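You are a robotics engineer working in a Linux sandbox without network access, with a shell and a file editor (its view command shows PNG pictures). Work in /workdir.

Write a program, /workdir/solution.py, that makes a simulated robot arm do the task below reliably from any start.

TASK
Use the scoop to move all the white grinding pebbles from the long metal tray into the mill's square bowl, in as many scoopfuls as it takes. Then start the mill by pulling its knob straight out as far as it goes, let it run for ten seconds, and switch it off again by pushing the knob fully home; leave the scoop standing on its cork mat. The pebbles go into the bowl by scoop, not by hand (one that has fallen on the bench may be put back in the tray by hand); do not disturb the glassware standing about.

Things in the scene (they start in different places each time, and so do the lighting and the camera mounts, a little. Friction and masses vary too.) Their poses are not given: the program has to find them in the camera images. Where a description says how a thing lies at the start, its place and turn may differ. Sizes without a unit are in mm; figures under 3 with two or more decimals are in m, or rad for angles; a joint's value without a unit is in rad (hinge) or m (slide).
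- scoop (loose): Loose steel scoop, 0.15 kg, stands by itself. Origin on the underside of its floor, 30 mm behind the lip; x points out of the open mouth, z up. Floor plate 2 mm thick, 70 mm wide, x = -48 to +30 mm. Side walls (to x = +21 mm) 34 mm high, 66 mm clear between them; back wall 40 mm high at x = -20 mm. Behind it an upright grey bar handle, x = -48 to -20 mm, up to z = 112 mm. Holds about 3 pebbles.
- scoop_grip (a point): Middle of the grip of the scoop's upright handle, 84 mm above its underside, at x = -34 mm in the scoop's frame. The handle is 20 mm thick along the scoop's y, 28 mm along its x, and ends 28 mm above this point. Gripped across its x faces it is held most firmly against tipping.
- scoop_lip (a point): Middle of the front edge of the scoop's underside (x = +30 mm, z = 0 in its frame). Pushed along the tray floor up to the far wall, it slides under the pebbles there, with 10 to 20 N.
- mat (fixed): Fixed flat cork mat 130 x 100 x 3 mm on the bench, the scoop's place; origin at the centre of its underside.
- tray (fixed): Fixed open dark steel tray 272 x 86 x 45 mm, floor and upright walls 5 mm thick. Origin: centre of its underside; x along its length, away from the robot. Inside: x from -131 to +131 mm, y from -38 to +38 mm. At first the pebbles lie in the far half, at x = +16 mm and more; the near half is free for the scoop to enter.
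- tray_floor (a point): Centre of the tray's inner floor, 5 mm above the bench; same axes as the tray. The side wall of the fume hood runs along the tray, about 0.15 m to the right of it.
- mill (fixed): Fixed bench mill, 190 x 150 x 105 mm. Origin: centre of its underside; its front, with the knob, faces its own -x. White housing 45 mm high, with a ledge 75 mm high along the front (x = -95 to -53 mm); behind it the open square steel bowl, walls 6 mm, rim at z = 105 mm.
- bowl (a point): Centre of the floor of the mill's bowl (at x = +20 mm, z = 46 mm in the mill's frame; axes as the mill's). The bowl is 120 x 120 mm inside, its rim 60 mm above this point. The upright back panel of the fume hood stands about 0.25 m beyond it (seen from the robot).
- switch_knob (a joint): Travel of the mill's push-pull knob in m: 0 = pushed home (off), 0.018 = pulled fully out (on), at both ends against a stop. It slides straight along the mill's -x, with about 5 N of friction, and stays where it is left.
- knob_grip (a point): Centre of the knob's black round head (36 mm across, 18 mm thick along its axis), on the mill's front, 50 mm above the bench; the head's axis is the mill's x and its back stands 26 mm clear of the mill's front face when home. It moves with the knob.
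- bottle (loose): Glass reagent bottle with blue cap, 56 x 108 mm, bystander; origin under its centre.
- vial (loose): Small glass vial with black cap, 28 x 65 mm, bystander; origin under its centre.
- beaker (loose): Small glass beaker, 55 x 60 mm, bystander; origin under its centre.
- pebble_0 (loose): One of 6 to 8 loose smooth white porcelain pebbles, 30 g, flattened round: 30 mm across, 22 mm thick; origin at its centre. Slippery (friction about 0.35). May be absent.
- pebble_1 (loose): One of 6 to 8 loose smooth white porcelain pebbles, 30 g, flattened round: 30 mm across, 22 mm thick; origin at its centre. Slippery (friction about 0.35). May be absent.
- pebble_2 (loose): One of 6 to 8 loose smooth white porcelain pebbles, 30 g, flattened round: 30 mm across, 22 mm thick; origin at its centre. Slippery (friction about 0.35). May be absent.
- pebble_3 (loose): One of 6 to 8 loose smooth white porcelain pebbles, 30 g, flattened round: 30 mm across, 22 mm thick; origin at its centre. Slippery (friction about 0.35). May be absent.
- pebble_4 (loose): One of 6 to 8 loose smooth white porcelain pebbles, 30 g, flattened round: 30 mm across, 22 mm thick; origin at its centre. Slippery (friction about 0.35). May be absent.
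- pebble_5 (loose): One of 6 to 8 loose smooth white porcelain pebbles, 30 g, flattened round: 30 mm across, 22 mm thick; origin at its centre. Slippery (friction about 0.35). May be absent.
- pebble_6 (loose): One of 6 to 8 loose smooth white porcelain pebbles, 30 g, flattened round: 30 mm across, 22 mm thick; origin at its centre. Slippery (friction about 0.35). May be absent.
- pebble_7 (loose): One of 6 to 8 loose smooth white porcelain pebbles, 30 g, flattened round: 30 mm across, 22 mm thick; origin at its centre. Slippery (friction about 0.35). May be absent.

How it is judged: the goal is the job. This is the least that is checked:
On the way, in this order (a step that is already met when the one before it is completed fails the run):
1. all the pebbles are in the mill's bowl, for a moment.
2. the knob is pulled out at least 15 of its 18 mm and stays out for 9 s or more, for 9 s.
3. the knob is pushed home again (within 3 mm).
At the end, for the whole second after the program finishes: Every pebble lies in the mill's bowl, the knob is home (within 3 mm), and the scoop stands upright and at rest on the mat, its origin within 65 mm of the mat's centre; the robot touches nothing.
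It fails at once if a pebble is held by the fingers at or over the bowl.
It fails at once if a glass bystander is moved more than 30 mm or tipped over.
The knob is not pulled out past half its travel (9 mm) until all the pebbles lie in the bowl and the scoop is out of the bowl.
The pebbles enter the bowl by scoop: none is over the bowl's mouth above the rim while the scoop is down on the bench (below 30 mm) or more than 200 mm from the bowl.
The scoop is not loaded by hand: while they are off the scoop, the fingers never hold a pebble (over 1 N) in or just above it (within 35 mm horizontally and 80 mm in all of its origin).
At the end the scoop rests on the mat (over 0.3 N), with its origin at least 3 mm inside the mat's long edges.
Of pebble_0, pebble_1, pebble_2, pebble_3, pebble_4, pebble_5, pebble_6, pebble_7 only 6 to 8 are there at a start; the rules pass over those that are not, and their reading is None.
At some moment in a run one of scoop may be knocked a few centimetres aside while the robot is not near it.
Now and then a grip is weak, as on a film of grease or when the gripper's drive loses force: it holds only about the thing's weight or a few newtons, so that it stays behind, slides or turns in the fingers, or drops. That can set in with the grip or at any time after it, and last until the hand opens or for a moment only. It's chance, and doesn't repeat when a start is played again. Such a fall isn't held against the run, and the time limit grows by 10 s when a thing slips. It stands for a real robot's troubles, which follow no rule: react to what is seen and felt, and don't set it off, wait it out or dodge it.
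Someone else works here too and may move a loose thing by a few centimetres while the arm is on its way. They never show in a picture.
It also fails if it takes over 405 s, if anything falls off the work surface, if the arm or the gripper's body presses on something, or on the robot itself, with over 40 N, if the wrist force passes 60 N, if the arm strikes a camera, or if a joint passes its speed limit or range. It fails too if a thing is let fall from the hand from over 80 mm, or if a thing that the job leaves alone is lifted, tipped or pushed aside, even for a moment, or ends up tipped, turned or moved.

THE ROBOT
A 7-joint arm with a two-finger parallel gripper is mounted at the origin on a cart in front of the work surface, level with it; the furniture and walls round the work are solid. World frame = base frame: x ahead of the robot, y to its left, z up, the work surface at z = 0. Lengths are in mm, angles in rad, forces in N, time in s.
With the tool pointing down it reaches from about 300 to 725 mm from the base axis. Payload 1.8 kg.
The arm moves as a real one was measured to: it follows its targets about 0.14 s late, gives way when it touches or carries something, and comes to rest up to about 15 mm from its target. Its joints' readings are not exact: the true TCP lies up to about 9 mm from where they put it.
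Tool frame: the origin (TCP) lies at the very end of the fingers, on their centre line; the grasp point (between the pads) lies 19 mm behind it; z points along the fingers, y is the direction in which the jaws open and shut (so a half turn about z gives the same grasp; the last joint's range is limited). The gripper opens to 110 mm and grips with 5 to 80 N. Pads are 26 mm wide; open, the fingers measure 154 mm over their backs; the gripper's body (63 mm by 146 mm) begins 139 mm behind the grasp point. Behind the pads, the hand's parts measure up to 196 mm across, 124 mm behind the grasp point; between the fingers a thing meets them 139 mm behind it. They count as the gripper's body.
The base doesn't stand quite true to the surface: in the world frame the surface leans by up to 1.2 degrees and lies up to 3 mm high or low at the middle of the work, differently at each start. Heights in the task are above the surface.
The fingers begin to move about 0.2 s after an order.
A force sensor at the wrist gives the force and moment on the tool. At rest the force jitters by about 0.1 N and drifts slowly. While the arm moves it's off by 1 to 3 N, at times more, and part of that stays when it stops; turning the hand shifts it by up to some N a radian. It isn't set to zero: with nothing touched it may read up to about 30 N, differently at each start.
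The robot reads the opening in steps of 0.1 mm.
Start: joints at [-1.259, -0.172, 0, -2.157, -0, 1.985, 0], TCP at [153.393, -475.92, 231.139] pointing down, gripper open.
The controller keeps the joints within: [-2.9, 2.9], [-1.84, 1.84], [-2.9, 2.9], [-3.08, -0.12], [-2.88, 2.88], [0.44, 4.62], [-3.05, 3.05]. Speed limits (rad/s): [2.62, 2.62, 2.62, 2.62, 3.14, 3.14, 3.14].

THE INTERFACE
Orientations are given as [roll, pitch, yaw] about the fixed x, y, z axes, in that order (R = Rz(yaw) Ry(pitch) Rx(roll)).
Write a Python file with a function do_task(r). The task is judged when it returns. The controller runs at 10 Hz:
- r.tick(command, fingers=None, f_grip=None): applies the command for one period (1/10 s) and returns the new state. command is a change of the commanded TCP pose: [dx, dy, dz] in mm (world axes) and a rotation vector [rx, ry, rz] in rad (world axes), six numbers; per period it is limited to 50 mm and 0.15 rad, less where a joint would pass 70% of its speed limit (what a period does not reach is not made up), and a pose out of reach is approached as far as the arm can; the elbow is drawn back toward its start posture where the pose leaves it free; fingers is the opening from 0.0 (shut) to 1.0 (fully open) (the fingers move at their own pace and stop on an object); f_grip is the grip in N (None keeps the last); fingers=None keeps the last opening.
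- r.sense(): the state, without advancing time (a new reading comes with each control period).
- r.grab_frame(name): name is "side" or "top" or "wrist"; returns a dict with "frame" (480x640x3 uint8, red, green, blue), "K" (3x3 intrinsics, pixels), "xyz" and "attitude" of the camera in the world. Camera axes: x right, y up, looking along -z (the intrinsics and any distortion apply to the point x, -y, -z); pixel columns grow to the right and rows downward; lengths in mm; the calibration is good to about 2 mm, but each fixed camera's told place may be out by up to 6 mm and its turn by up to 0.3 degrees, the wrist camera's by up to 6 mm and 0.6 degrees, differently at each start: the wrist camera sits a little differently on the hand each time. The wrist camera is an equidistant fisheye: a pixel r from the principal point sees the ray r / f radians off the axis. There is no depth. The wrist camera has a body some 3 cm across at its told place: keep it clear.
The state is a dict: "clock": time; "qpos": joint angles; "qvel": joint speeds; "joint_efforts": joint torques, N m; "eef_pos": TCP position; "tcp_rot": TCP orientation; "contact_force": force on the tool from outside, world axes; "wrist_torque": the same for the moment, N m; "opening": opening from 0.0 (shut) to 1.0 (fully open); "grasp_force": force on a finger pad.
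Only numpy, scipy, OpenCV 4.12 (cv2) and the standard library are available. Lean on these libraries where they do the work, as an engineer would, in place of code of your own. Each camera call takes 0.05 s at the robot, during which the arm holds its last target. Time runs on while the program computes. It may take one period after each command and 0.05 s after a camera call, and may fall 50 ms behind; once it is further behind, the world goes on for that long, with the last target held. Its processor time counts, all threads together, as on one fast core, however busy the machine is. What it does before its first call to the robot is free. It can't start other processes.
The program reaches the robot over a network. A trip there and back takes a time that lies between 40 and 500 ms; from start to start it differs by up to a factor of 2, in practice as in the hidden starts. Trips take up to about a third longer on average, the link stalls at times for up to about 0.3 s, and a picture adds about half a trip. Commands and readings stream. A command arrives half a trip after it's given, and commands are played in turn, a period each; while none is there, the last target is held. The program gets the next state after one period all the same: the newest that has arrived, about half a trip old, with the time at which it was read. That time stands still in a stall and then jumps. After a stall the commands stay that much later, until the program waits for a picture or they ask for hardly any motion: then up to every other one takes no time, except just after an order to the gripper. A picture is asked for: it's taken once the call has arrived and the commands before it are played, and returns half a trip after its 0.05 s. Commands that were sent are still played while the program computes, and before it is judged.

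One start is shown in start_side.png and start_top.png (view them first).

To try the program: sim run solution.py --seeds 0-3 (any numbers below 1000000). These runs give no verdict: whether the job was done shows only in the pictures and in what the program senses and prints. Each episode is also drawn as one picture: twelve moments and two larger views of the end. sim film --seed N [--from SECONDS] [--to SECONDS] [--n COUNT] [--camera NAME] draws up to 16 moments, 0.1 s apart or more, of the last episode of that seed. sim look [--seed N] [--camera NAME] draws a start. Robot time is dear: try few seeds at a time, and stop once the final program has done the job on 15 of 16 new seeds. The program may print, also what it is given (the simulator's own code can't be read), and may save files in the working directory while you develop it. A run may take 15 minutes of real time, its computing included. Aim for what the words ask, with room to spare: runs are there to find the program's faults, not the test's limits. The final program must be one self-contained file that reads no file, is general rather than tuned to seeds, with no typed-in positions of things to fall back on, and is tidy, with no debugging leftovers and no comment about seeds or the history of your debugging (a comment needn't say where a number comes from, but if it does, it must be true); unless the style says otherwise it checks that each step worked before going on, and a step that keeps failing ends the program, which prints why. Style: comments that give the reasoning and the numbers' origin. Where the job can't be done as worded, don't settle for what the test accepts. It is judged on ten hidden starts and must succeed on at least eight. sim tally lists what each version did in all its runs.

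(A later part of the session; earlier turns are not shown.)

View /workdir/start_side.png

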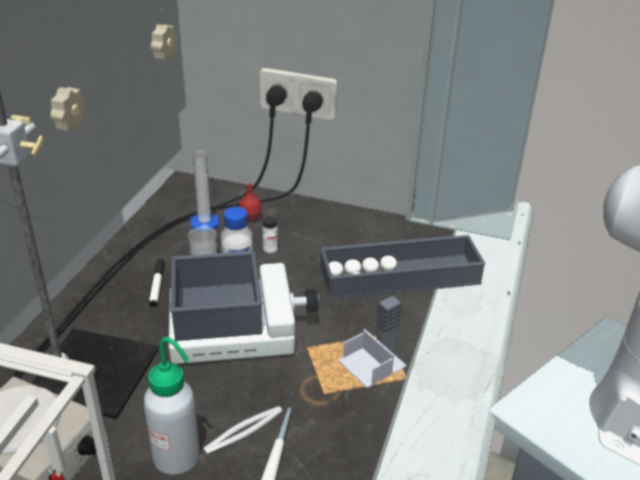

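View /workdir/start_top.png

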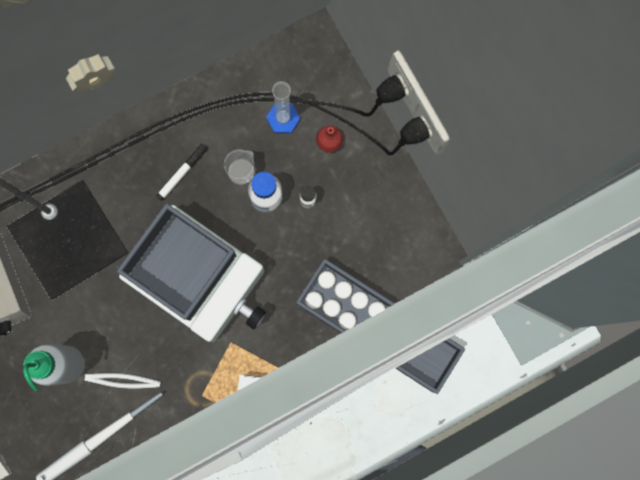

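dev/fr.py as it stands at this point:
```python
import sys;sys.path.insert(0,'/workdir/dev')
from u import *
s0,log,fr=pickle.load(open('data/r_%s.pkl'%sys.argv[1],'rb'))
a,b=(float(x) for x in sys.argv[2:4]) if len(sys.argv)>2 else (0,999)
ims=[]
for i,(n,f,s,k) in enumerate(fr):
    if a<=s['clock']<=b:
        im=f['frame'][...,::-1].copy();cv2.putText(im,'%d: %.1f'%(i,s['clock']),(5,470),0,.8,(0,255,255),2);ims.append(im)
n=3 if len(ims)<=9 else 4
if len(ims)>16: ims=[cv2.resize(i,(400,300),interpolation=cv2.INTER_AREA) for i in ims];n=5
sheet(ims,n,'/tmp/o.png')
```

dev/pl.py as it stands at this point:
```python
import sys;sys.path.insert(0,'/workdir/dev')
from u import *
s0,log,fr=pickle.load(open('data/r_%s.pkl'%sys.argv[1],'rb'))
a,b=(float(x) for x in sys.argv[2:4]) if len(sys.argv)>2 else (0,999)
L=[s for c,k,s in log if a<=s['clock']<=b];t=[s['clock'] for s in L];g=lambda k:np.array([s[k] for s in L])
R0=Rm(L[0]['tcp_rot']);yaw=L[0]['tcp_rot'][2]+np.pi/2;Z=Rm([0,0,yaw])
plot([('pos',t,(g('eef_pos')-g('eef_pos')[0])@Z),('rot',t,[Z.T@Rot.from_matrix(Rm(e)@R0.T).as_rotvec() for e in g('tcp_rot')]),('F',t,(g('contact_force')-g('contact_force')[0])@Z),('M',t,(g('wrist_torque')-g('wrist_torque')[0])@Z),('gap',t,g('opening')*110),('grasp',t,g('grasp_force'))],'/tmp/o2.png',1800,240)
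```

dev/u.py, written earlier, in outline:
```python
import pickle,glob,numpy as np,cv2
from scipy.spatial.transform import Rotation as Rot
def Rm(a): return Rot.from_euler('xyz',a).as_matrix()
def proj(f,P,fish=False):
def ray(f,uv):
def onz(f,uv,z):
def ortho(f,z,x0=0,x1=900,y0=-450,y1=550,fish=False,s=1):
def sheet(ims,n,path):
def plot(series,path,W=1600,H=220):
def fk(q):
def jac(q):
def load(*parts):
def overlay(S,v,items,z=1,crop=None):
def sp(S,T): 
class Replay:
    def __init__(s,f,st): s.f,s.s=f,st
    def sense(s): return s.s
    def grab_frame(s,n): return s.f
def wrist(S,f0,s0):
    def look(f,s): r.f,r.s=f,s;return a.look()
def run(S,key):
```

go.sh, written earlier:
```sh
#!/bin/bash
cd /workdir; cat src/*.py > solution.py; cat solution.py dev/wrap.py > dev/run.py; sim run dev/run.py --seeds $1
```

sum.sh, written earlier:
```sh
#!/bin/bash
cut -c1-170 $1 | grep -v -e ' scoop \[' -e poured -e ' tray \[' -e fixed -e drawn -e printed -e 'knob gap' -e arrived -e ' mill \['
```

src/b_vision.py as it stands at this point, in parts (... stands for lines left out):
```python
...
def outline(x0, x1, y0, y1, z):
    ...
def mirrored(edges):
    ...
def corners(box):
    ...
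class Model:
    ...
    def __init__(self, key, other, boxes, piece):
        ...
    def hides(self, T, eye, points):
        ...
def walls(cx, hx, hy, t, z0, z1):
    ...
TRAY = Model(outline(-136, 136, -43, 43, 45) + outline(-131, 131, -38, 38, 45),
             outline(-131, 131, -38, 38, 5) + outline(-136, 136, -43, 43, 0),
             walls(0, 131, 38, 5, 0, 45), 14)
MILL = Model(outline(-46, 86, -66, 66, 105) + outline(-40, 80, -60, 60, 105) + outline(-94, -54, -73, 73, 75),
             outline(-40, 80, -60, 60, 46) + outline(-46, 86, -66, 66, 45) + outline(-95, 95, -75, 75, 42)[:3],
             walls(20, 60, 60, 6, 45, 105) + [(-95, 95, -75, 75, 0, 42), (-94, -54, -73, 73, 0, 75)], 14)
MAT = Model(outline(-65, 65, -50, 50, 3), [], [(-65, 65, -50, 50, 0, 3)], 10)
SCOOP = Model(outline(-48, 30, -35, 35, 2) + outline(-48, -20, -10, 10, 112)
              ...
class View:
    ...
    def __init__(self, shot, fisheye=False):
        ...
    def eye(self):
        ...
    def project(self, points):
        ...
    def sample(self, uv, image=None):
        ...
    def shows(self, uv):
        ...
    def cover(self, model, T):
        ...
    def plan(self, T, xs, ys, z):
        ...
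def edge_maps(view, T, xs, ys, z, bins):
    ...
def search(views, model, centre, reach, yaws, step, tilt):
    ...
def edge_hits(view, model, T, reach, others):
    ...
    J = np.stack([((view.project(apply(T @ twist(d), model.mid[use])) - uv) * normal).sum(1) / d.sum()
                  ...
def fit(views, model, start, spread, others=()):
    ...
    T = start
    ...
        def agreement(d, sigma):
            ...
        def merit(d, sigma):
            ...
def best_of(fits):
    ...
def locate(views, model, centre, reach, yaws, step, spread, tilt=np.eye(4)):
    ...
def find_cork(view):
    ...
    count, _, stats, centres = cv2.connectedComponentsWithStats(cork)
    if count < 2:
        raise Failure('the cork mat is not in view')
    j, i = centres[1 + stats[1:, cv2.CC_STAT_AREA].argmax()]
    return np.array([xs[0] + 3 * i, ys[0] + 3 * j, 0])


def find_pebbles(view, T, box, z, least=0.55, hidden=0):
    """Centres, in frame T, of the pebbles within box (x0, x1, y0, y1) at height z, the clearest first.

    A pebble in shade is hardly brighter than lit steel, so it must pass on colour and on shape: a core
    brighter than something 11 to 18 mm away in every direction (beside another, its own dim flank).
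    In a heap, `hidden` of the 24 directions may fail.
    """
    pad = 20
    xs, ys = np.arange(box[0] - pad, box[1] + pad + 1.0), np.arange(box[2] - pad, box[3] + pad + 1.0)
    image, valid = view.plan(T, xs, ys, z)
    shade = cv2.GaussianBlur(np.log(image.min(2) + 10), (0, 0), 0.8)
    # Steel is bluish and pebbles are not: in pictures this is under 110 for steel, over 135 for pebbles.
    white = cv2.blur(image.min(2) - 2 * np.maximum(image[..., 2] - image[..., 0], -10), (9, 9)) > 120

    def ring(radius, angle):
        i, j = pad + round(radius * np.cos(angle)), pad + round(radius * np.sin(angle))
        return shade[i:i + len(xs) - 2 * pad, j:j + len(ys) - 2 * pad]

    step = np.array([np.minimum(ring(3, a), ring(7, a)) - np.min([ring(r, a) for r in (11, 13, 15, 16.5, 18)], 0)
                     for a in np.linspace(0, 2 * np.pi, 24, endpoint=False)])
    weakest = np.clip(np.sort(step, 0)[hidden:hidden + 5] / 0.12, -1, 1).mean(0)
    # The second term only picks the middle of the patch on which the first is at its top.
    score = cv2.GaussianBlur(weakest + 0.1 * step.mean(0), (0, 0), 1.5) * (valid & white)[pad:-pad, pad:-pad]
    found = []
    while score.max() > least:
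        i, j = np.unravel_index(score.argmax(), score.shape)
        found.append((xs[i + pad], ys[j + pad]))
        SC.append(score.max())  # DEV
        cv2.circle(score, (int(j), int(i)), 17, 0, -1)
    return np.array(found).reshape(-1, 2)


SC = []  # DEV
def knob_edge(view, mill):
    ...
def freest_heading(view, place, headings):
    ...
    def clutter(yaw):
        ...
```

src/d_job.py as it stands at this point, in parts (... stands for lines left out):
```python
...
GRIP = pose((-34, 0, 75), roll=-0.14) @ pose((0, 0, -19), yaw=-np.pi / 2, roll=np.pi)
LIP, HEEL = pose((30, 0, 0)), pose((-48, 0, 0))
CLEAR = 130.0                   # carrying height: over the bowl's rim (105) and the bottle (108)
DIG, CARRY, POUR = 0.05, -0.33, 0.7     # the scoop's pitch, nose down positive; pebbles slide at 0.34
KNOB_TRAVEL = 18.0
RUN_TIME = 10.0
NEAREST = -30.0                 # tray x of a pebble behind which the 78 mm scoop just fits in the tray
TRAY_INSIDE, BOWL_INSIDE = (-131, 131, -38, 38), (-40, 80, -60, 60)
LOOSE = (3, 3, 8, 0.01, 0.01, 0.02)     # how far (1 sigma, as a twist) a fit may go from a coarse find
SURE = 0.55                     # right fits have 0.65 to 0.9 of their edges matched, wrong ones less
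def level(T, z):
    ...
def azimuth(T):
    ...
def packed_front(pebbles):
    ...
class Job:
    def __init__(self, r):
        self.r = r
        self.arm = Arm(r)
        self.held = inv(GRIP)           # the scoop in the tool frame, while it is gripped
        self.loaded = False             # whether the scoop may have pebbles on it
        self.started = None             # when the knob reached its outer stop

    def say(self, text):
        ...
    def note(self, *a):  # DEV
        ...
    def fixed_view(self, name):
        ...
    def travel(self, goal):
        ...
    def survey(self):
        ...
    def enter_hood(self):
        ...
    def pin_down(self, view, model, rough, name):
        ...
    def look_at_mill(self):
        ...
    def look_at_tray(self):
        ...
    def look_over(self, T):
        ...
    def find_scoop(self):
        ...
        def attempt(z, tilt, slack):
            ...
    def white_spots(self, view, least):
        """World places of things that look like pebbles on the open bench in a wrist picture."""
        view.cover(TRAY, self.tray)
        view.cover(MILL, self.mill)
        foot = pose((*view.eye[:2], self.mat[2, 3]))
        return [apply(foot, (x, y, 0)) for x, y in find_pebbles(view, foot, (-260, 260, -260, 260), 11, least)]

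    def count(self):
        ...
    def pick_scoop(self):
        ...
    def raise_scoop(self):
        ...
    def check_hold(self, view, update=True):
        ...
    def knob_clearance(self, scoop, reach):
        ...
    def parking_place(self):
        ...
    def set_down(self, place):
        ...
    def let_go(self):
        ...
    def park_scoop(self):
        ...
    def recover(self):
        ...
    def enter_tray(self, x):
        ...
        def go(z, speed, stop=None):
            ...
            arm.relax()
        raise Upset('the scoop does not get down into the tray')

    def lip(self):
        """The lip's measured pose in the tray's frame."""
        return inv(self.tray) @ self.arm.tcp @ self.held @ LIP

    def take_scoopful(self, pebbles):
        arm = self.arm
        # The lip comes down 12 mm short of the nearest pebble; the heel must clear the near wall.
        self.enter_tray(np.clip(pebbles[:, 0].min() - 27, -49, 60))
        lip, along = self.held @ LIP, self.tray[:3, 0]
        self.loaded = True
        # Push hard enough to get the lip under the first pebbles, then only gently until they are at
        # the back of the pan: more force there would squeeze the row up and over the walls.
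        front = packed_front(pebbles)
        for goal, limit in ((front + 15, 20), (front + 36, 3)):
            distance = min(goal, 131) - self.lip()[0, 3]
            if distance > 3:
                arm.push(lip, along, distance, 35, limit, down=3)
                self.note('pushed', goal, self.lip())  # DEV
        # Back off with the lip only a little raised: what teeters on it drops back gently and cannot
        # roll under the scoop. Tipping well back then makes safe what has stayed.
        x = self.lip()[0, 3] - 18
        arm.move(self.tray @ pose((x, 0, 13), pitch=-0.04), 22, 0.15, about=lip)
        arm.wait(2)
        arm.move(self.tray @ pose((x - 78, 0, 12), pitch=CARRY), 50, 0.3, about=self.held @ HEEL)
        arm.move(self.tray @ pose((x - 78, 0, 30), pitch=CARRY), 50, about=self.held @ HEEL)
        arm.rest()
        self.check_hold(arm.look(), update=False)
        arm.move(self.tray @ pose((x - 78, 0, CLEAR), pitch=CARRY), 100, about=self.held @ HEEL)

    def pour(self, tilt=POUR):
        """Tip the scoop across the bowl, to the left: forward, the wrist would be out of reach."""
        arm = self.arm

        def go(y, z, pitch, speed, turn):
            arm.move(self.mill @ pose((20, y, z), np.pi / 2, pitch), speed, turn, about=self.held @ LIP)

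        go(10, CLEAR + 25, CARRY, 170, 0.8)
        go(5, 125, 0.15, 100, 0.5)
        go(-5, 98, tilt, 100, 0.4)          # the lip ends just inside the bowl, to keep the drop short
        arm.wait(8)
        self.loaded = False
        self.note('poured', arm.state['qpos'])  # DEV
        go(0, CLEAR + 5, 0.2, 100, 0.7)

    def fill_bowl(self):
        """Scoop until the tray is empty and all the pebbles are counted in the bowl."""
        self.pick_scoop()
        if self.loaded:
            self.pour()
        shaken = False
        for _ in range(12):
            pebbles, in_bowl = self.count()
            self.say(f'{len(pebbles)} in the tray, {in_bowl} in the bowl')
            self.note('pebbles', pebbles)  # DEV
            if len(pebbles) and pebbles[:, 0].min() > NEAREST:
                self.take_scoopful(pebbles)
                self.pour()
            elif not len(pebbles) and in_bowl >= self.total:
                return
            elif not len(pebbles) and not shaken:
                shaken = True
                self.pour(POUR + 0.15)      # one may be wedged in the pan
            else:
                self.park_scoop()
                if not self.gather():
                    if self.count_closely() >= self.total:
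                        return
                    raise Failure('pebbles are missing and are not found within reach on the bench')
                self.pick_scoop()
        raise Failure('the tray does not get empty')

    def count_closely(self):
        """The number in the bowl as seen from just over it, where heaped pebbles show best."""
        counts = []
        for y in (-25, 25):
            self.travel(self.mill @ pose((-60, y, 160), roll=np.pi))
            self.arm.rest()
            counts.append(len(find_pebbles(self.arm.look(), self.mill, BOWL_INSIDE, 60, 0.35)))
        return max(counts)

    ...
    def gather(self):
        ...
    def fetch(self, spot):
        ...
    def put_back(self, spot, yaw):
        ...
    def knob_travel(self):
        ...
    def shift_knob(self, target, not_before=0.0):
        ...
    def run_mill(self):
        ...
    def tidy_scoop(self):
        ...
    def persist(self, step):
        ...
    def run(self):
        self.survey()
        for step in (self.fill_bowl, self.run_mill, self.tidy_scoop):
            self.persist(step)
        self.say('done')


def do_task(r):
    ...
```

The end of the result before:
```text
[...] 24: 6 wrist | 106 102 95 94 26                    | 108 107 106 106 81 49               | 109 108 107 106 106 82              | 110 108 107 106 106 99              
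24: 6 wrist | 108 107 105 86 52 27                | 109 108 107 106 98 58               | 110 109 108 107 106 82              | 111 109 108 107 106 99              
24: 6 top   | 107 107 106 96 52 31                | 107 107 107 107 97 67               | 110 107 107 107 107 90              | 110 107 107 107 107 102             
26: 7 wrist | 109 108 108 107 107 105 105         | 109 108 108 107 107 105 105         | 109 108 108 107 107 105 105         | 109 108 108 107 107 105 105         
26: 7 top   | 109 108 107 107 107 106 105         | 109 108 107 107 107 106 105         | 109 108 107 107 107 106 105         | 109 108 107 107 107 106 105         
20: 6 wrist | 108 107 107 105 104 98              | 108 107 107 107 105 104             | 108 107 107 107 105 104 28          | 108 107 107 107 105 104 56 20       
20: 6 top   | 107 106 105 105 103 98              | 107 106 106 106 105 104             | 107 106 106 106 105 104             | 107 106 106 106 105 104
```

```bash
cd /workdir; python3 - <<'E'
def sub(s,a,b):
    assert s.count(a)==1,(s.count(a),a)
    return s.replace(a,b)
s=open('src/b_vision.py').read()
s=sub(s,"least=0.55, hidden=0):","least=0.6, hidden=5):")
s=sub(s,"In a heap, `hidden` of the 24 directions may fail.","Because they may lie in a heap, `hidden` of the 24 directions are let off.")
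open('src/b_vision.py','w').write(s)
s=open('src/d_job.py').read()
s=sub(s,"(-260, 260, -260, 260), 11, least)]","(-260, 260, -260, 260), 11, least, 0)]")
s=sub(s,"BOWL_INSIDE, 60, 0.35)))","BOWL_INSIDE, 60, 0.5, 7)))")
a=s.index("        # Push hard enough");b=s.index("        # Back off with")
s=s[:a]+'''        # Push until the first pebble would meet the pan's back wall, 32 mm behind its centre. Going on
        # squeezes the row up towards the rim, so that is only done when the last try came up empty.
        goal = min(packed_front(pebbles) + 32 + 10 * misses, 132)
        arm.push(lip, along, goal - self.lip()[0, 3], 35, 20, down=3)
        self.note('pushed', goal, self.lip())  # DEV
'''+s[b:]
s=sub(s,"def take_scoopful(self, pebbles):","def take_scoopful(self, pebbles, misses):")
s=sub(s,'''        go(10, CLEAR + 25, CARRY, 170, 0.8)
        go(5, 125, 0.15, 100, 0.5)
        go(-5, 98, tilt, 100, 0.4)          # the lip ends just inside the bowl, to keep the drop short
''','''        # Each scoopful lands a little nearer than the last, so that the pebbles do not heap up.
        y = -8 * min(self.pours, 3)
        self.pours += 1
        go(y + 12, CLEAR + 25, CARRY, 170, 0.8)
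        go(y + 8, 125, 0.15, 100, 0.5)
        go(y, 98, tilt, 100, 0.4)           # the lip ends just inside the bowl, to keep the drop short
''')
s=sub(s,"go(0, CLEAR + 5, 0.2, 100, 0.7)","go(y, CLEAR + 5, 0.2, 100, 0.7)")
s=sub(s,"        self.started = None ","        self.pours = 0\n        self.started = None ")
a=s.index("        shaken = False");b=s.index("    def count_closely")
s=s[:a]+'''        shaken, misses, before = False, 0, None
        while misses < 4:
            pebbles, in_bowl = self.count()
            self.say(f'{len(pebbles)} in the tray, {in_bowl} in the bowl')
            self.note('pebbles', pebbles)  # DEV
            misses = misses + 1 if (len(pebbles), in_bowl) == before else 0
            before = len(pebbles), in_bowl
            if len(pebbles) and pebbles[:, 0].min() > NEAREST:
                self.take_scoopful(pebbles, misses)
                self.pour()
            elif not len(pebbles) and in_bowl >= self.total:
                return
            elif not len(pebbles) and not shaken:
                shaken = True
                self.pour(POUR + 0.15)      # one may be wedged in the pan
            else:
                self.park_scoop()
                if not len(pebbles) and self.count_closely() >= self.total:
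                    return
                if not self.gather():
                    raise Failure('pebbles are missing, or lie where the hand cannot get at them')
                self.pick_scoop()
        raise Failure('scoopful after scoopful comes up empty')

'''+s[b:]
s=sub(s,"        self.say('done')","        self.say('done: the pebbles are in the bowl, the mill has run and is off, the scoop is on its mat')")
open('src/d_job.py','w').write(s)
E
dev/go.sh 21,24,27,28 > /tmp/run3.txt; dev/sum.sh /tmp/run3.txt | grep -v held
```

```text
seed 21: ran (233.39 s, 2.15 s of it while the program computed)
  peaks (forces smoothed over 0.04 s; joint_speed as a share of its limit): {'wrist_N': 21.71, 'joint_speed': 0.36}; upsets: ['scoop knocked at 175.7 s']
     12.1 s: 8 pebbles in the tray
          14.3 mat [437.1 123.1  10.7  -0.    0.   50.8] 0.93
     29.1 s: 8 in the tray, 0 in the bowl
          29.1 pebbles [[115.0, -23.0], [18.0, -23.0], [50.0, -22.0], [83.0, -22.0], [117.0, 17.0], [82.0, 15.0], [51.0, 15.0], [18.0, 19.0]]
          39.0 down [-2.2 -1.7  5.2 -0.2  2.   0.1] [-1.5, 0.24, 7.24]
          47.4 pushed 58.03 [79.6  0.1 12.5 -1.   0.4  1.8]
     63.3 s: 6 in the tray, 2 in the bowl
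          63.3 pebbles [[122.0, -17.0], [51.0, -17.0], [120.0, 25.0], [96.0, -25.0], [95.0, 6.0], [58.0, 27.0]]
          72.3 down [ 34.3 -12.8  42.5  -2.    1.2   0.3] [-1.85, -1.0, 11.83]
     72.3 s: the scoop met something above the floor of the tray
          81.3 down [26.8 -1.9  5.7 -0.3  2.4 -0. ] [-1.77, 0.37, 6.18]
          86.3 pushed 90.17 [88.6  0.2  4.8 -0.3  2.5  0.4]
    102.5 s: 5 in the tray, 3 in the bowl
          102.5 pebbles [[120.0, -24.0], [85.0, -23.0], [120.0, 22.0], [86.0, 24.0], [105.0, -2.0]]
          112.0 down [62.4 -1.7  6.  -0.4  2.3  0. ] [-0.53, -0.57, 4.29]
          117.6 pushed 106.18 [130.    0.8   5.7  -0.    0.7  -0.3]
    133.3 s: 2 in the tray, 6 in the bowl
          133.3 pebbles [[121.0, -24.0], [100.0, 18.0]]
          143.1 down [64.8 -1.7  6.  -0.4  2.1  0.1] [-0.95, -0.83, 5.18]
          148.3 pushed 132.0 [131.2   2.4   4.3   0.5   2.8  -0.1]
    164.1 s: 0 in the tray, 8 in the bowl
          164.1 pebbles []
          170.3 set [ 3.   1.6  2.4 -0.  -0.4  0.2] [-1.7, 0.0, 6.51]
          174.1 parked [ 3.3  2.5  2.7  0.1  0.7 -0.2]
    192.1 s: the knob is 18.5 mm out
    204.5 s: the knob is 0.5 mm out
          210.2 parked [-75.2  -3.2   2.1   0.3   0.3   1.2]
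    210.2 s: the scoop is out of its place
          227.9 set [ 0.2 -2.8 -1.1 -0.3  0.1  0. ] [-2.12, -0.19, 8.45]
          231.8 parked [-1.2 -2.9  3.1  0.1  0.9  0.2]
    231.8 s: done: the pebbles are in the bowl, the mill has run and is off, the scoop is on its mat
    KEY 439.79
seed 24: ran (163.62 s, 2.28 s of it while the program computed)
  peaks (forces smoothed over 0.04 s; joint_speed as a share of its limit): {'wrist_N': 16.22, 'joint_speed': 0.4}; upsets: ['scoop knocked at 112.4 s']
     11.3 s: 6 pebbles in the tray
          13.4 mat [402.5 146.1   5.6   0.   -0.1  45.5] 0.92
     22.0 s: the grip on the scoop gave way
          27.3 set [ 1.1 -2.7  3.7 -0.3 -0.4  0. ] [-2.4, -0.96, 7.44]
     42.7 s: 6 in the tray, 0 in the bowl
          42.7 pebbles [[116.0, -22.0], [117.0, 18.0], [17.0, -22.0], [49.0, -21.0], [18.0, 19.0], [50.0, 19.0]]
          51.4 down [-9.8 -3.1  3.1 -0.3  2.7 -0. ] [-3.19, 0.75, 8.4]
          57.2 pushed 88.02 [91.2 -1.5  7.2  0.   2.7  0. ]
     72.8 s: 4 in the tray, 2 in the bowl
          72.8 pebbles [[121.0, -24.0], [121.0, 11.0], [90.0, -15.0], [82.0, 19.0]]
          81.2 down [56.5 -2.5  8.1 -0.4  2.6  0.1] [-1.75, -0.03, 6.17]
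          85.0 pushed 119.09 [121.3  -0.    6.3   0.1   3.   -0.1]
    100.5 s: 0 in the tray, 6 in the bowl
          100.5 pebbles []
          107.0 set [ 3.2 -4.8  2.4 -0.6 -0.8  0. ] [-2.46, -0.91, 7.74]
          110.9 parked [ 3.1 -4.1  2.2  0.9  0.9 -0.3]
    126.3 s: the knob is 18.2 mm out
    138.9 s: the knob is 0.2 mm out
          144.2 parked [-26.   57.7   3.   -0.   -1.1  -6.3]
    144.2 s: the scoop is out of its place
    158.0 s: the grip on the scoop gave way
          162.1 parked [-14.1  -4.5   6.5  -0.2  -1.5  -4.8]
    162.1 s: done: the pebbles are in the bowl, the mill has run and is off, the scoop is on its mat
    KEY 396.70
seed 27: ran (184.5 s, 1.96 s of it while the program computed)
  peaks (forces smoothed over 0.04 s; joint_speed as a share of its limit): {'wrist_N': 15.48, 'joint_speed': 0.45}
     11.4 s: 6 pebbles in the tray
          14.2 mat [332.  273.5   7.5   0.   -0.1  62.6] 0.97
     26.6 s: 6 in the tray, 0 in the bowl
          26.6 pebbles [[83.0, -24.0], [18.0, -23.0], [51.0, -22.0], [51.0, 14.0], [18.0, 20.0], [82.0, 18.0]]
     31.4 s: the grip on the scoop gave way
          35.6 set [ 1.2 -2.6 -5.1 -0.4 -0.1  0.1] [-0.02, -0.34, 3.79]
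     51.4 s: 6 in the tray, 0 in the bowl
          51.4 pebbles [[84.0, -23.0], [19.0, -22.0], [51.0, -20.0], [51.0, 16.0], [19.0, 21.0], [83.0, 19.0]]
          60.4 down [-5.2 -3.5  4.2 -0.6  2.5  0. ] [-1.31, -0.42, 5.32]
          65.8 pushed 88.22 [88.1 -1.2  5.6 -0.1  2.9 -0.1]
     81.2 s: 4 in the tray, 2 in the bowl
          81.2 pebbles [[120.0, -23.0], [87.0, -25.0], [119.0, 24.0], [96.0, 3.0]]
          90.0 down [63.4 -3.1  5.6 -0.5  2.4 -0. ] [-0.49, -0.34, 4.49]
          94.3 pushed 115.81 [117.7   0.4   5.3  -0.1   2.7   0. ]
    110.0 s: 2 in the tray, 4 in the bowl
          110.0 pebbles [[119.0, -23.0], [118.0, 22.0]]
          119.7 down [63.7 -2.7  6.1 -0.5  2.4  0. ] [-0.83, -0.23, 3.7]
          123.4 pushed 132.0 [130.6  -0.8   5.6  -0.1   2.8   0. ]
    138.5 s: 0 in the tray, 6 in the bowl
          138.5 pebbles []
          145.6 set [ 2.8 -4.8  0.9 -0.5 -0.7 -0.1] [-1.1, -1.06, 5.43]
          149.4 parked [ 2.1 -5.6  3.2 -0.5  1.4 -0.5]
    165.1 s: the knob is 18.0 mm out
    177.6 s: the knob is 0.0 mm out
          182.9 parked [ 2.  -5.7  3.  -0.4  1.1 -0.5]
    182.9 s: done: the pebbles are in the bowl, the mill has run and is off, the scoop is on its mat
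    KEY 385.80
seed 28: ran (203.03 s, 2.06 s of it while the program computed)
  peaks (forces smoothed over 0.04 s; joint_speed as a share of its limit): {'wrist_N': 15.48, 'joint_speed': 0.36}; upsets: ['scoop knocked at 149.6 s']
     11.0 s: 7 pebbles in the tray
          13.2 mat [405.  178.6   7.7   0.   -0.1  55.7] 0.91
     25.9 s: 7 in the tray, 0 in the bowl
          25.9 pebbles [[116.0, -18.0], [82.0, -22.0], [116.0, 20.0], [17.0, -22.0], [50.0, -20.0], [83.0, 18.0], [51.0, 21.0]]
          34.9 down [-10.   -1.7   5.   -0.3   2.9   0.1] [-2.67, 0.24, 6.3]
          39.5 pushed 58.4 [56.5 -0.5  5.4  0.1  3.3  0.1]
     54.8 s: 6 in the tray, 1 in the bowl
          54.8 pebbles [[121.0, -19.0], [120.0, 21.0], [91.0, -25.0], [57.0, 23.0], [89.0, 23.0], [72.0, -4.0]]
          63.5 down [31.  -1.7  6.4 -0.3  2.7  0.1] [-2.38, -0.02, 7.03]
          67.0 pushed 84.11 [88.1  1.   5.2  0.1  2.8  0. ]
     82.0 s: 4 in the tray, 3 in the bowl
          82.0 pebbles [[120.0, -18.0], [87.0, -24.0], [120.0, 20.0], [87.0, 17.0]]
          90.8 down [59.8 -1.5  7.3 -0.2  2.8  0.1] [-3.45, 0.23, 8.45]
          94.2 pushed 118.15 [119.2  -0.1   5.3   0.    3.1   0. ]
    109.5 s: 1 in the tray, 6 in the bowl
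          109.5 pebbles [[115.0, -17.0]]
          118.3 down [60.1 -1.6  7.4 -0.3  2.8  0.1] [-3.48, 0.11, 8.12]
          122.0 pushed 132.0 [130.7   0.3   5.1   0.1   3.2   0. ]
    137.3 s: 0 in the tray, 7 in the bowl
          137.3 pebbles []
          144.2 set [ 2.9 -4.4  3.  -0.6 -0.7  0. ] [-1.59, -0.31, 6.64]
          148.3 parked [ 2.6 -5.9  5.  -0.9 -0.8 -0.7]
    163.7 s: the knob is 18.5 mm out
    176.1 s: the knob is 0.5 mm out
          181.0 parked [-13.3  49.9   4.8  -1.6  -1.   -7.1]
    181.0 s: the scoop is out of its place
          197.6 set [ 1.  -4.6  1.9 -0.8 -0.3  0. ] [-2.01, -0.53, 7.47]
          201.4 parked [ 1.5 -4.7  4.9 -0.8 -1.  -0.3]
    201.4 s: done: the pebbles are in the bowl, the mill has run and is off, the scoop is on its mat
    KEY 371.79
4 run
```

```bash
cd /workdir; sed -n '/^seed 21/,/^seed 24/p' /tmp/run3.txt | grep -e held -e 'tray \[' | head -14; python3 dev/fr.py 439.79 30 92; python3 dev/pl.py 439.79 36 76; python3 - <<'E'
import sys;sys.path.insert(0,'dev')
from u import *
for k in ('396.70','385.80'):
    s0,log,fr=pickle.load(open(f'data/r_{k}.pkl','rb'));last=None
    for c,kw,s in log:
        g=(round(s['grasp_force']/4)*4,round(s['opening']*110/3)*3)
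        if g!=last and 0<g[0]: print(k,round(s['clock'],1),round(s['grasp_force'],1),round(s['opening']*110,1),end=' ; ')
        last=g
    print()
E
```

View /tmp/o.png

View /tmp/o2.png

```text
          12.1 tray [457.6 -29.6  13.2  -0.3   0.1  39.7] 0.86
          25.9 held [-0.1 -0.2 -0.5  0.   0.2  0. ] 0.9
          33.0 held [-0.  -1.  -0.2 -1.5  0.2 -0.4] 0.86
          33.0 tray [458.3 -31.4  12.4  -0.2   0.3  39.8] 0.86
          51.4 held [ 0.3 -1.6 -0.1 -1.4 -0.1 -0.4] 0.89
          67.3 held [ 0.1 -1.7 -0.3 -2.1  0.  -0.4] 0.89
          67.3 tray [458.2 -31.1  12.4  -0.2   0.3  39.7] 0.87
          75.5 held [ 0.2 -1.7 -0.7 -2.1  0.  -0.5] 0.9
          75.5 tray [458.2 -31.3  12.4  -0.5   0.2  39.7] 0.83
          90.7 held [ 0.3 -1.8 -0.3 -2.3 -0.2 -0.3] 0.89
          106.1 held [ 0.3 -1.4 -1.2 -1.6 -0.1 -0.3] 0.9
          106.1 tray [458.5 -31.   12.3  -0.7   0.2  39.7] 0.84
          121.6 held [ 0.5 -1.9 -2.  -2.  -0.2 -0.5] 0.84
          137.1 held [ 0.4 -1.7 -1.2 -1.7 -0.2 -0.4] 0.91
396.70 20.9 80.0 25.6 ; 396.70 22.0 19.8 26.6 ; 396.70 22.1 80.0 24.6 ; 396.70 37.9 24.7 26.4 ; 396.70 38.0 80.0 24.7 ; 396.70 119.5 45.3 30.6 ; 396.70 125.4 5.2 33.4 ; 396.70 131.9 47.5 30.9 ; 396.70 132.0 45.0 30.3 ; 396.70 153.0 80.0 24.7 ; 396.70 158.0 15.7 26.9 ; 
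385.80 21.5 79.9 25.6 ; 385.80 31.4 32.9 25.9 ; 385.80 46.2 79.9 24.7 ; 385.80 158.2 47.0 30.9 ; 385.80 158.3 45.0 30.3 ; 385.80 164.2 15.2 31.9 ; 385.80 170.7 47.7 30.8 ; 385.80 170.8 45.0 30.1 ;
```

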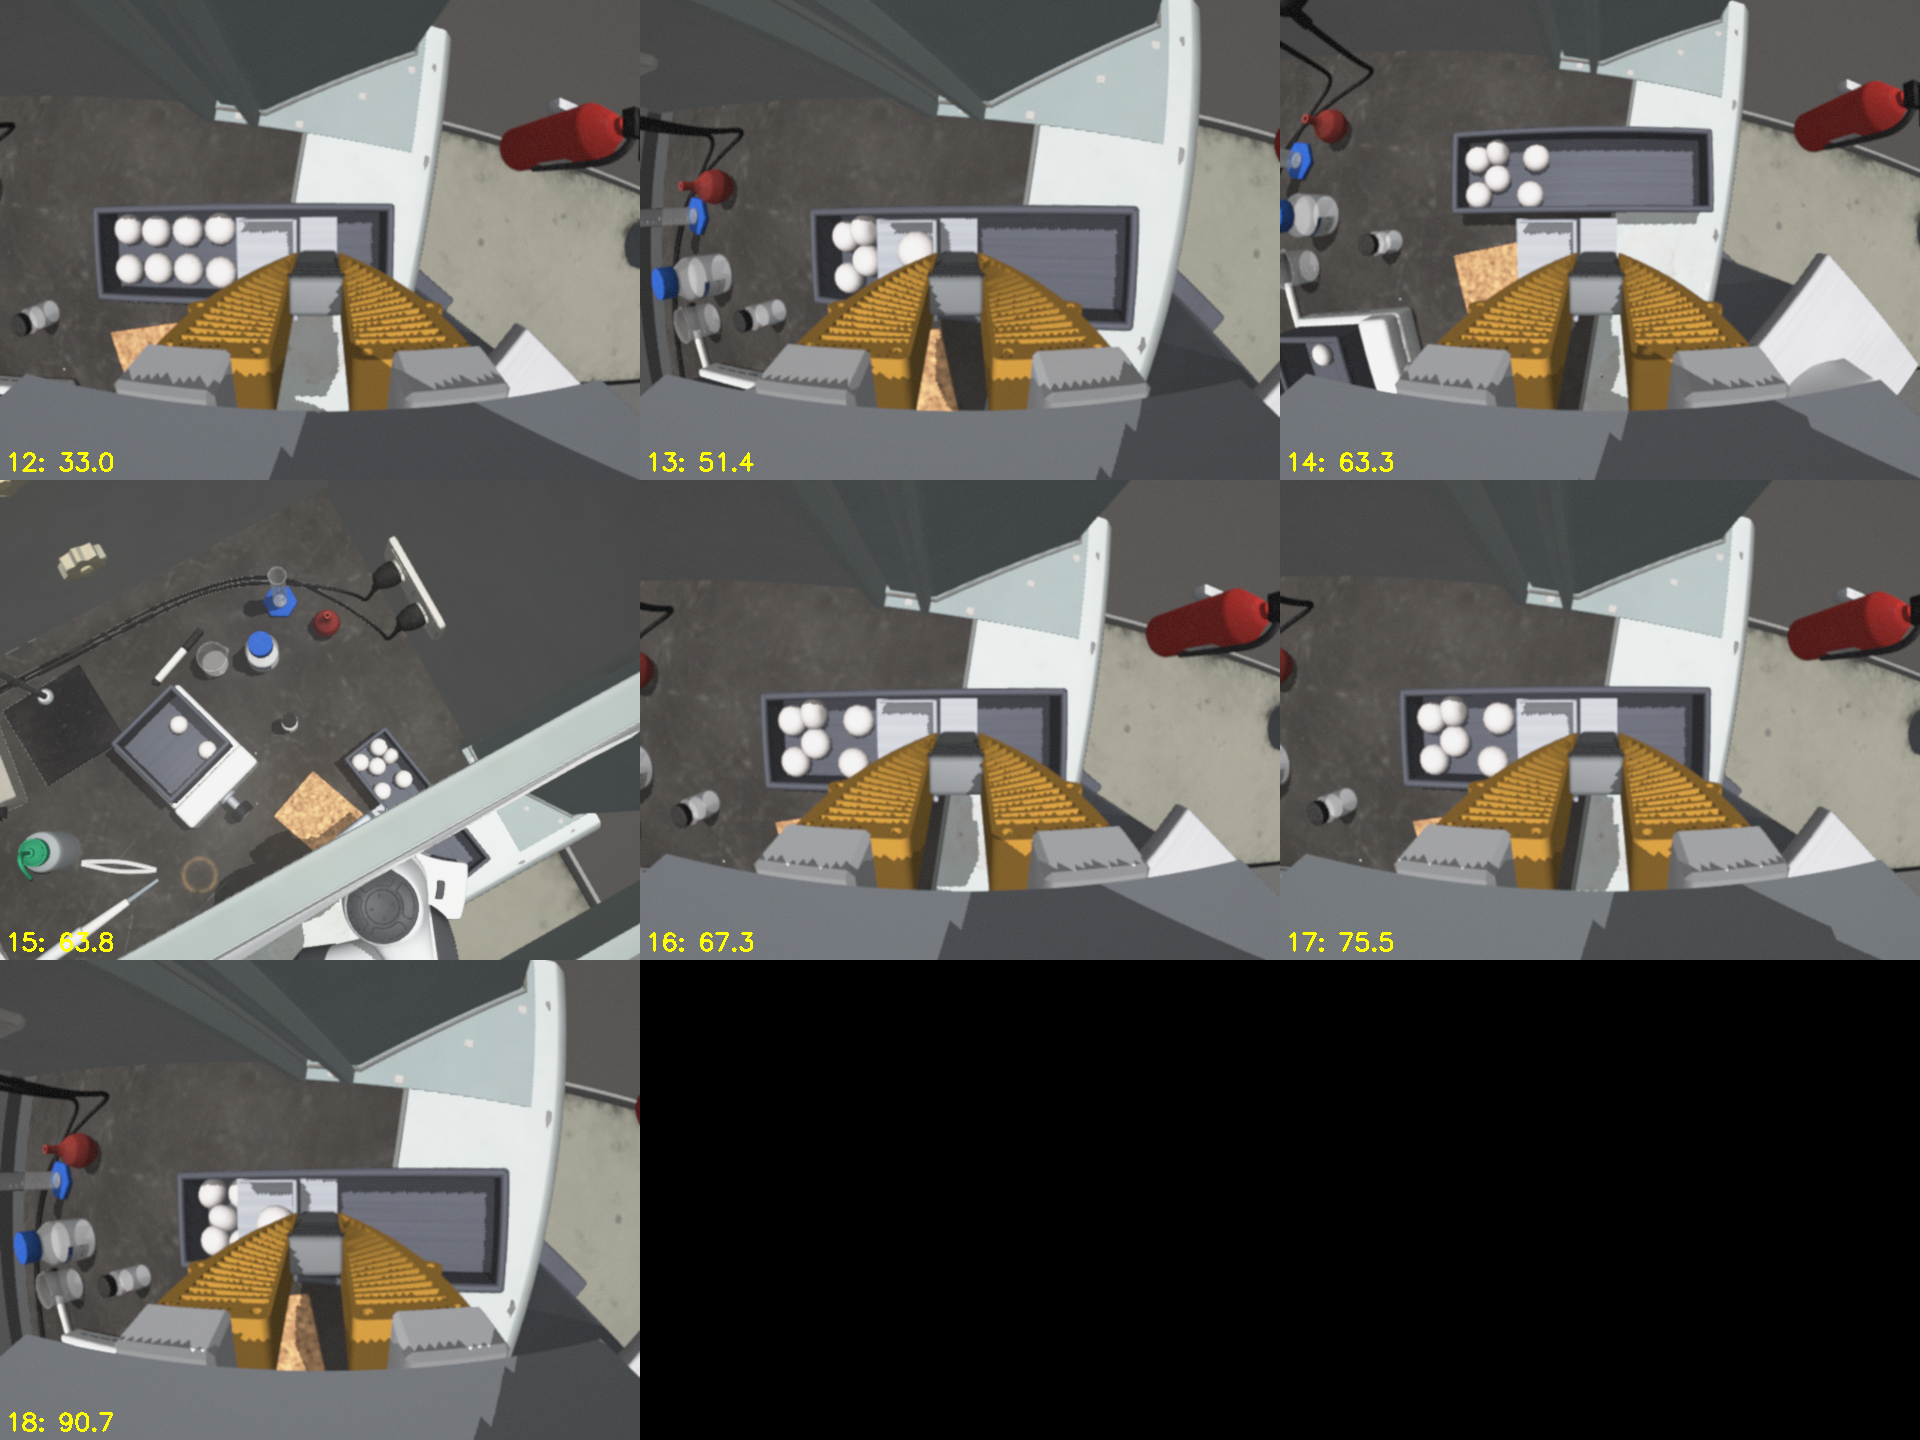

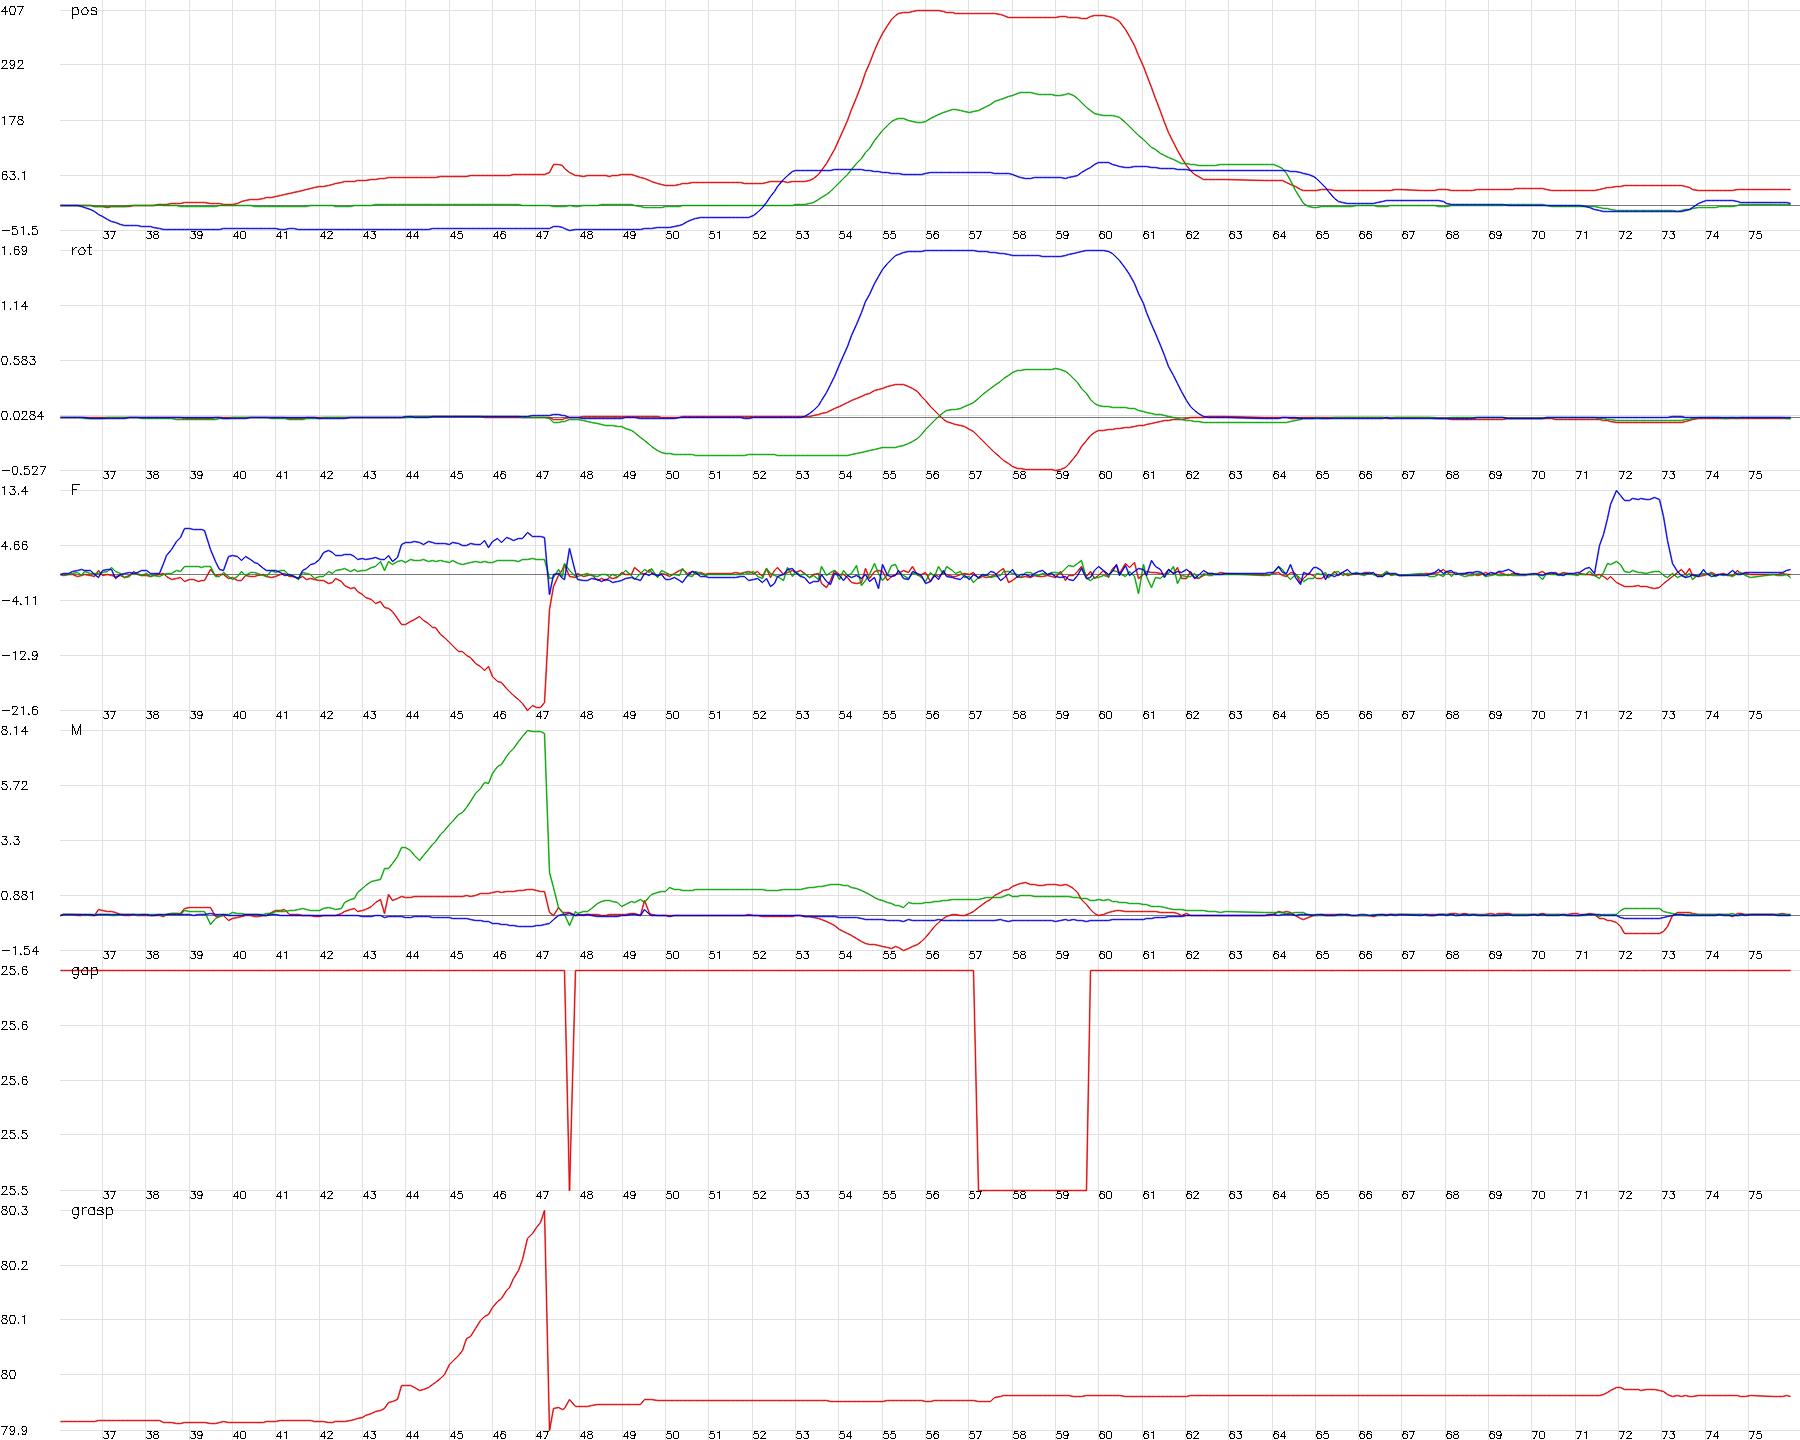

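```bash
cd /workdir; cat > dev/rim.py <<'E'
import sys,re;sys.path.insert(0,'dev')
from u import *
S=load();seen=set()
for blk in re.split(r'\nseed ','\n'+''.join(open(p).read() for p in sys.argv[1:])):
    m=re.search(r'KEY (\S+)',blk)
    if not m or m[1] in seen: continue
    seen.add(m[1]);s0,log,fr=pickle.load(open(f'data/r_{m[1]}.pkl','rb'));num=lambda x:[float(y) for y in x.split()]
    for h,t0,T,t1 in re.findall(r'held \[(.*?)\] \S+\n\s+([\d.]+) tray \[(.*?)\] \S+\n\s+([\d.]+) down',blk):
        held=S.inv(tw(S,*num(h))@S.GRIP);T=tw(S,*num(T))
        L=np.array([S.untwist(S.inv(T)@S.pose(s['eef_pos'],*s['tcp_rot'][::-1])@held@S.LIP) for c,k,s in log if float(t0)<s['clock']<=float(t1)])
        i=np.argmax(L[:,2]<46.5);j=np.where(L[:i,2]>L[max(i-8,0),2]-.3)[0][-1]
        print(blk[:3],t0,'hover y %.1f z %.1f'%tuple(L[j,1:3]),' rim y %.1f yaw %.1f'%(np.interp(-45,-L[i-1:i+3,2],L[i-1:i+3,1]),57*L[i,5]),' seq',L[j:i+6,1].round(1))
E
python3 dev/rim.py /tmp/run3.txt /tmp/run2.txt /tmp/run1.txt
```

```text
21: 33.0 hover y 0.5 z 54.1  rim y -0.7 yaw -0.1  seq [ 0.5  0.3  0.1 -0.  -0.5 -1.5 -1.7 -1.7 -1.7 -1.7]
21: 67.3 hover y -2.1 z 53.8  rim y -2.6 yaw 0.2  seq [ -2.1  -2.4  -2.4  -2.4  -4.1  -6.2  -8.4 -10.2 -12.4]
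21: 75.5 hover y 0.1 z 54.3  rim y 1.2 yaw 0.1  seq [0.1 0.3 0.6 1.  1.2 1.1 1.  0.9 0.8 0.8]
21: 106.1 hover y -0.4 z 54.2  rim y -1.7 yaw -0.2  seq [-0.4 -1.1 -1.7 -1.8 -1.7 -1.6 -1.5 -1.4 -1.3 -1.3 -1.3]
21: 137.1 hover y -0.5 z 54.1  rim y -0.2 yaw 0.1  seq [-0.5 -0.5 -0.4 -0.2 -0.2 -0.3 -0.3 -0.3 -0.4 -0.3]
24: 46.6 hover y -0.5 z 53.7  rim y -1.7 yaw -0.1  seq [-0.5 -0.8 -1.6 -1.9 -1.8 -1.5 -1.4 -1.3 -1.3 -1.3]
24: 76.2 hover y -0.3 z 54.1  rim y -0.5 yaw -0.0  seq [-0.3 -0.4 -0.4 -0.4 -0.4 -0.5 -0.5 -0.5 -0.5 -0.4 -0.3]
27: 55.1 hover y -0.3 z 54.1  rim y -0.6 yaw -0.1  seq [-0.3 -0.3 -0.4 -0.6 -0.6 -0.6 -0.6 -0.6 -0.6 -0.5 -0.4]
27: 84.8 hover y -0.4 z 54.1  rim y -0.9 yaw -0.1  seq [-0.4 -0.6 -0.7 -0.8 -0.9 -1.  -1.  -1.  -0.9 -0.8]
27: 113.9 hover y 0.4 z 53.9  rim y -0.3 yaw -0.0  seq [ 0.4  0.5  0.4 -0.2 -0.4 -0.5 -0.5 -0.4 -0.4 -0.3]
28: 29.8 hover y -0.6 z 54.2  rim y -1.2 yaw -0.1  seq [-0.6 -1.  -1.2 -1.2 -1.2 -1.2 -1.1 -1.1 -1.  -1. ]
28: 58.3 hover y -0.5 z 53.9  rim y -0.3 yaw 0.0  seq [-0.5 -0.6 -0.5 -0.3 -0.2 -0.2 -0.2 -0.2 -0.2 -0.1]
28: 85.5 hover y -0.1 z 54.0  rim y -0.6 yaw -0.1  seq [-0.1 -0.3 -0.5 -0.6 -0.7 -0.7 -0.7 -0.8 -0.8 -0.8]
28: 113.0 hover y -0.1 z 54.2  rim y -0.6 yaw 0.0  seq [-0.1 -0.2 -0.4 -0.5 -0.6 -0.6 -0.7 -0.7 -0.7 -0.7]
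23: 28.9 hover y 1.2 z 54.3  rim y -1.3 yaw 0.0  seq [ 1.2  1.1  1.  -0.1 -1.2 -1.6 -1.7 -1.4 -1.1 -1. ]
23: 59.4 hover y -0.3 z 54.1  rim y -0.3 yaw -0.0  seq [-0.3 -0.3 -0.5 -0.7 -0.7 -0.3 -0.2 -0.1 -0.1 -0.1 -0. ]
26: 32.1 hover y -0.9 z 54.7  rim y -2.2 yaw 0.1  seq [-0.9 -1.7 -2.2 -2.3 -2.1 -1.8 -1.5 -1.2 -1.1 -1. ]
26: 61.9 hover y -1.0 z 54.0  rim y -1.4 yaw 0.0  seq [-1.  -1.1 -1.2 -1.3 -1.4 -1.4 -1.4 -1.4 -1.4 -1.4]
20: 30.1 hover y -0.5 z 54.4  rim y -0.7 yaw 0.0  seq [-0.5 -0.7 -0.9 -0.9 -0.7 -0.6 -0.6 -0.6 -0.5 -0.5 -0.4]
20: 60.1 hover y 0.7 z 54.0  rim y -0.6 yaw 0.3  seq [ 0.7  0.7  0.2 -0.4 -0.6 -0.6 -0.5 -0.4 -0.3 -0.2]
20: 89.0 hover y 0.1 z 54.1  rim y -1.5 yaw -0.1  seq [ 0.1 -0.5 -1.2 -1.5 -1.5 -1.4 -1.2 -1.1 -0.9 -0.8 -0.6]
22: 32.3 hover y 2.8 z 53.6  rim y 2.6 yaw 0.3  seq [ 2.8  2.6  2.7  2.8  2.6  1.6  0.6  0.  -0.5 -0.4]
22: 62.8 hover y 0.0 z 54.7  rim y -0.9 yaw 0.1  seq [ 0.  -0.4 -0.5 -0.5 -0.9 -1.  -1.1 -1.  -1.  -0.9]
22: 90.6 hover y -0.1 z 53.9  rim y -0.9 yaw -0.1  seq [-0.1 -0.3 -0.6 -0.7 -0.9 -1.  -1.1 -1.2 -1.3 -1.3]
25: 29.8 hover y 0.5 z 54.6  rim y -0.6 yaw -0.1  seq [ 0.5  0.5  0.5  0.3 -0.  -1.  -1.3 -1.4 -1.4 -1.2 -1. ]
25: 58.4 hover y -0.1 z 53.5  rim y -0.2 yaw -0.1  seq [-0.1 -0.3 -0.3 -0.3 -0.2 -0.2 -0.2 -0.2 -0.2 -0.1]
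```

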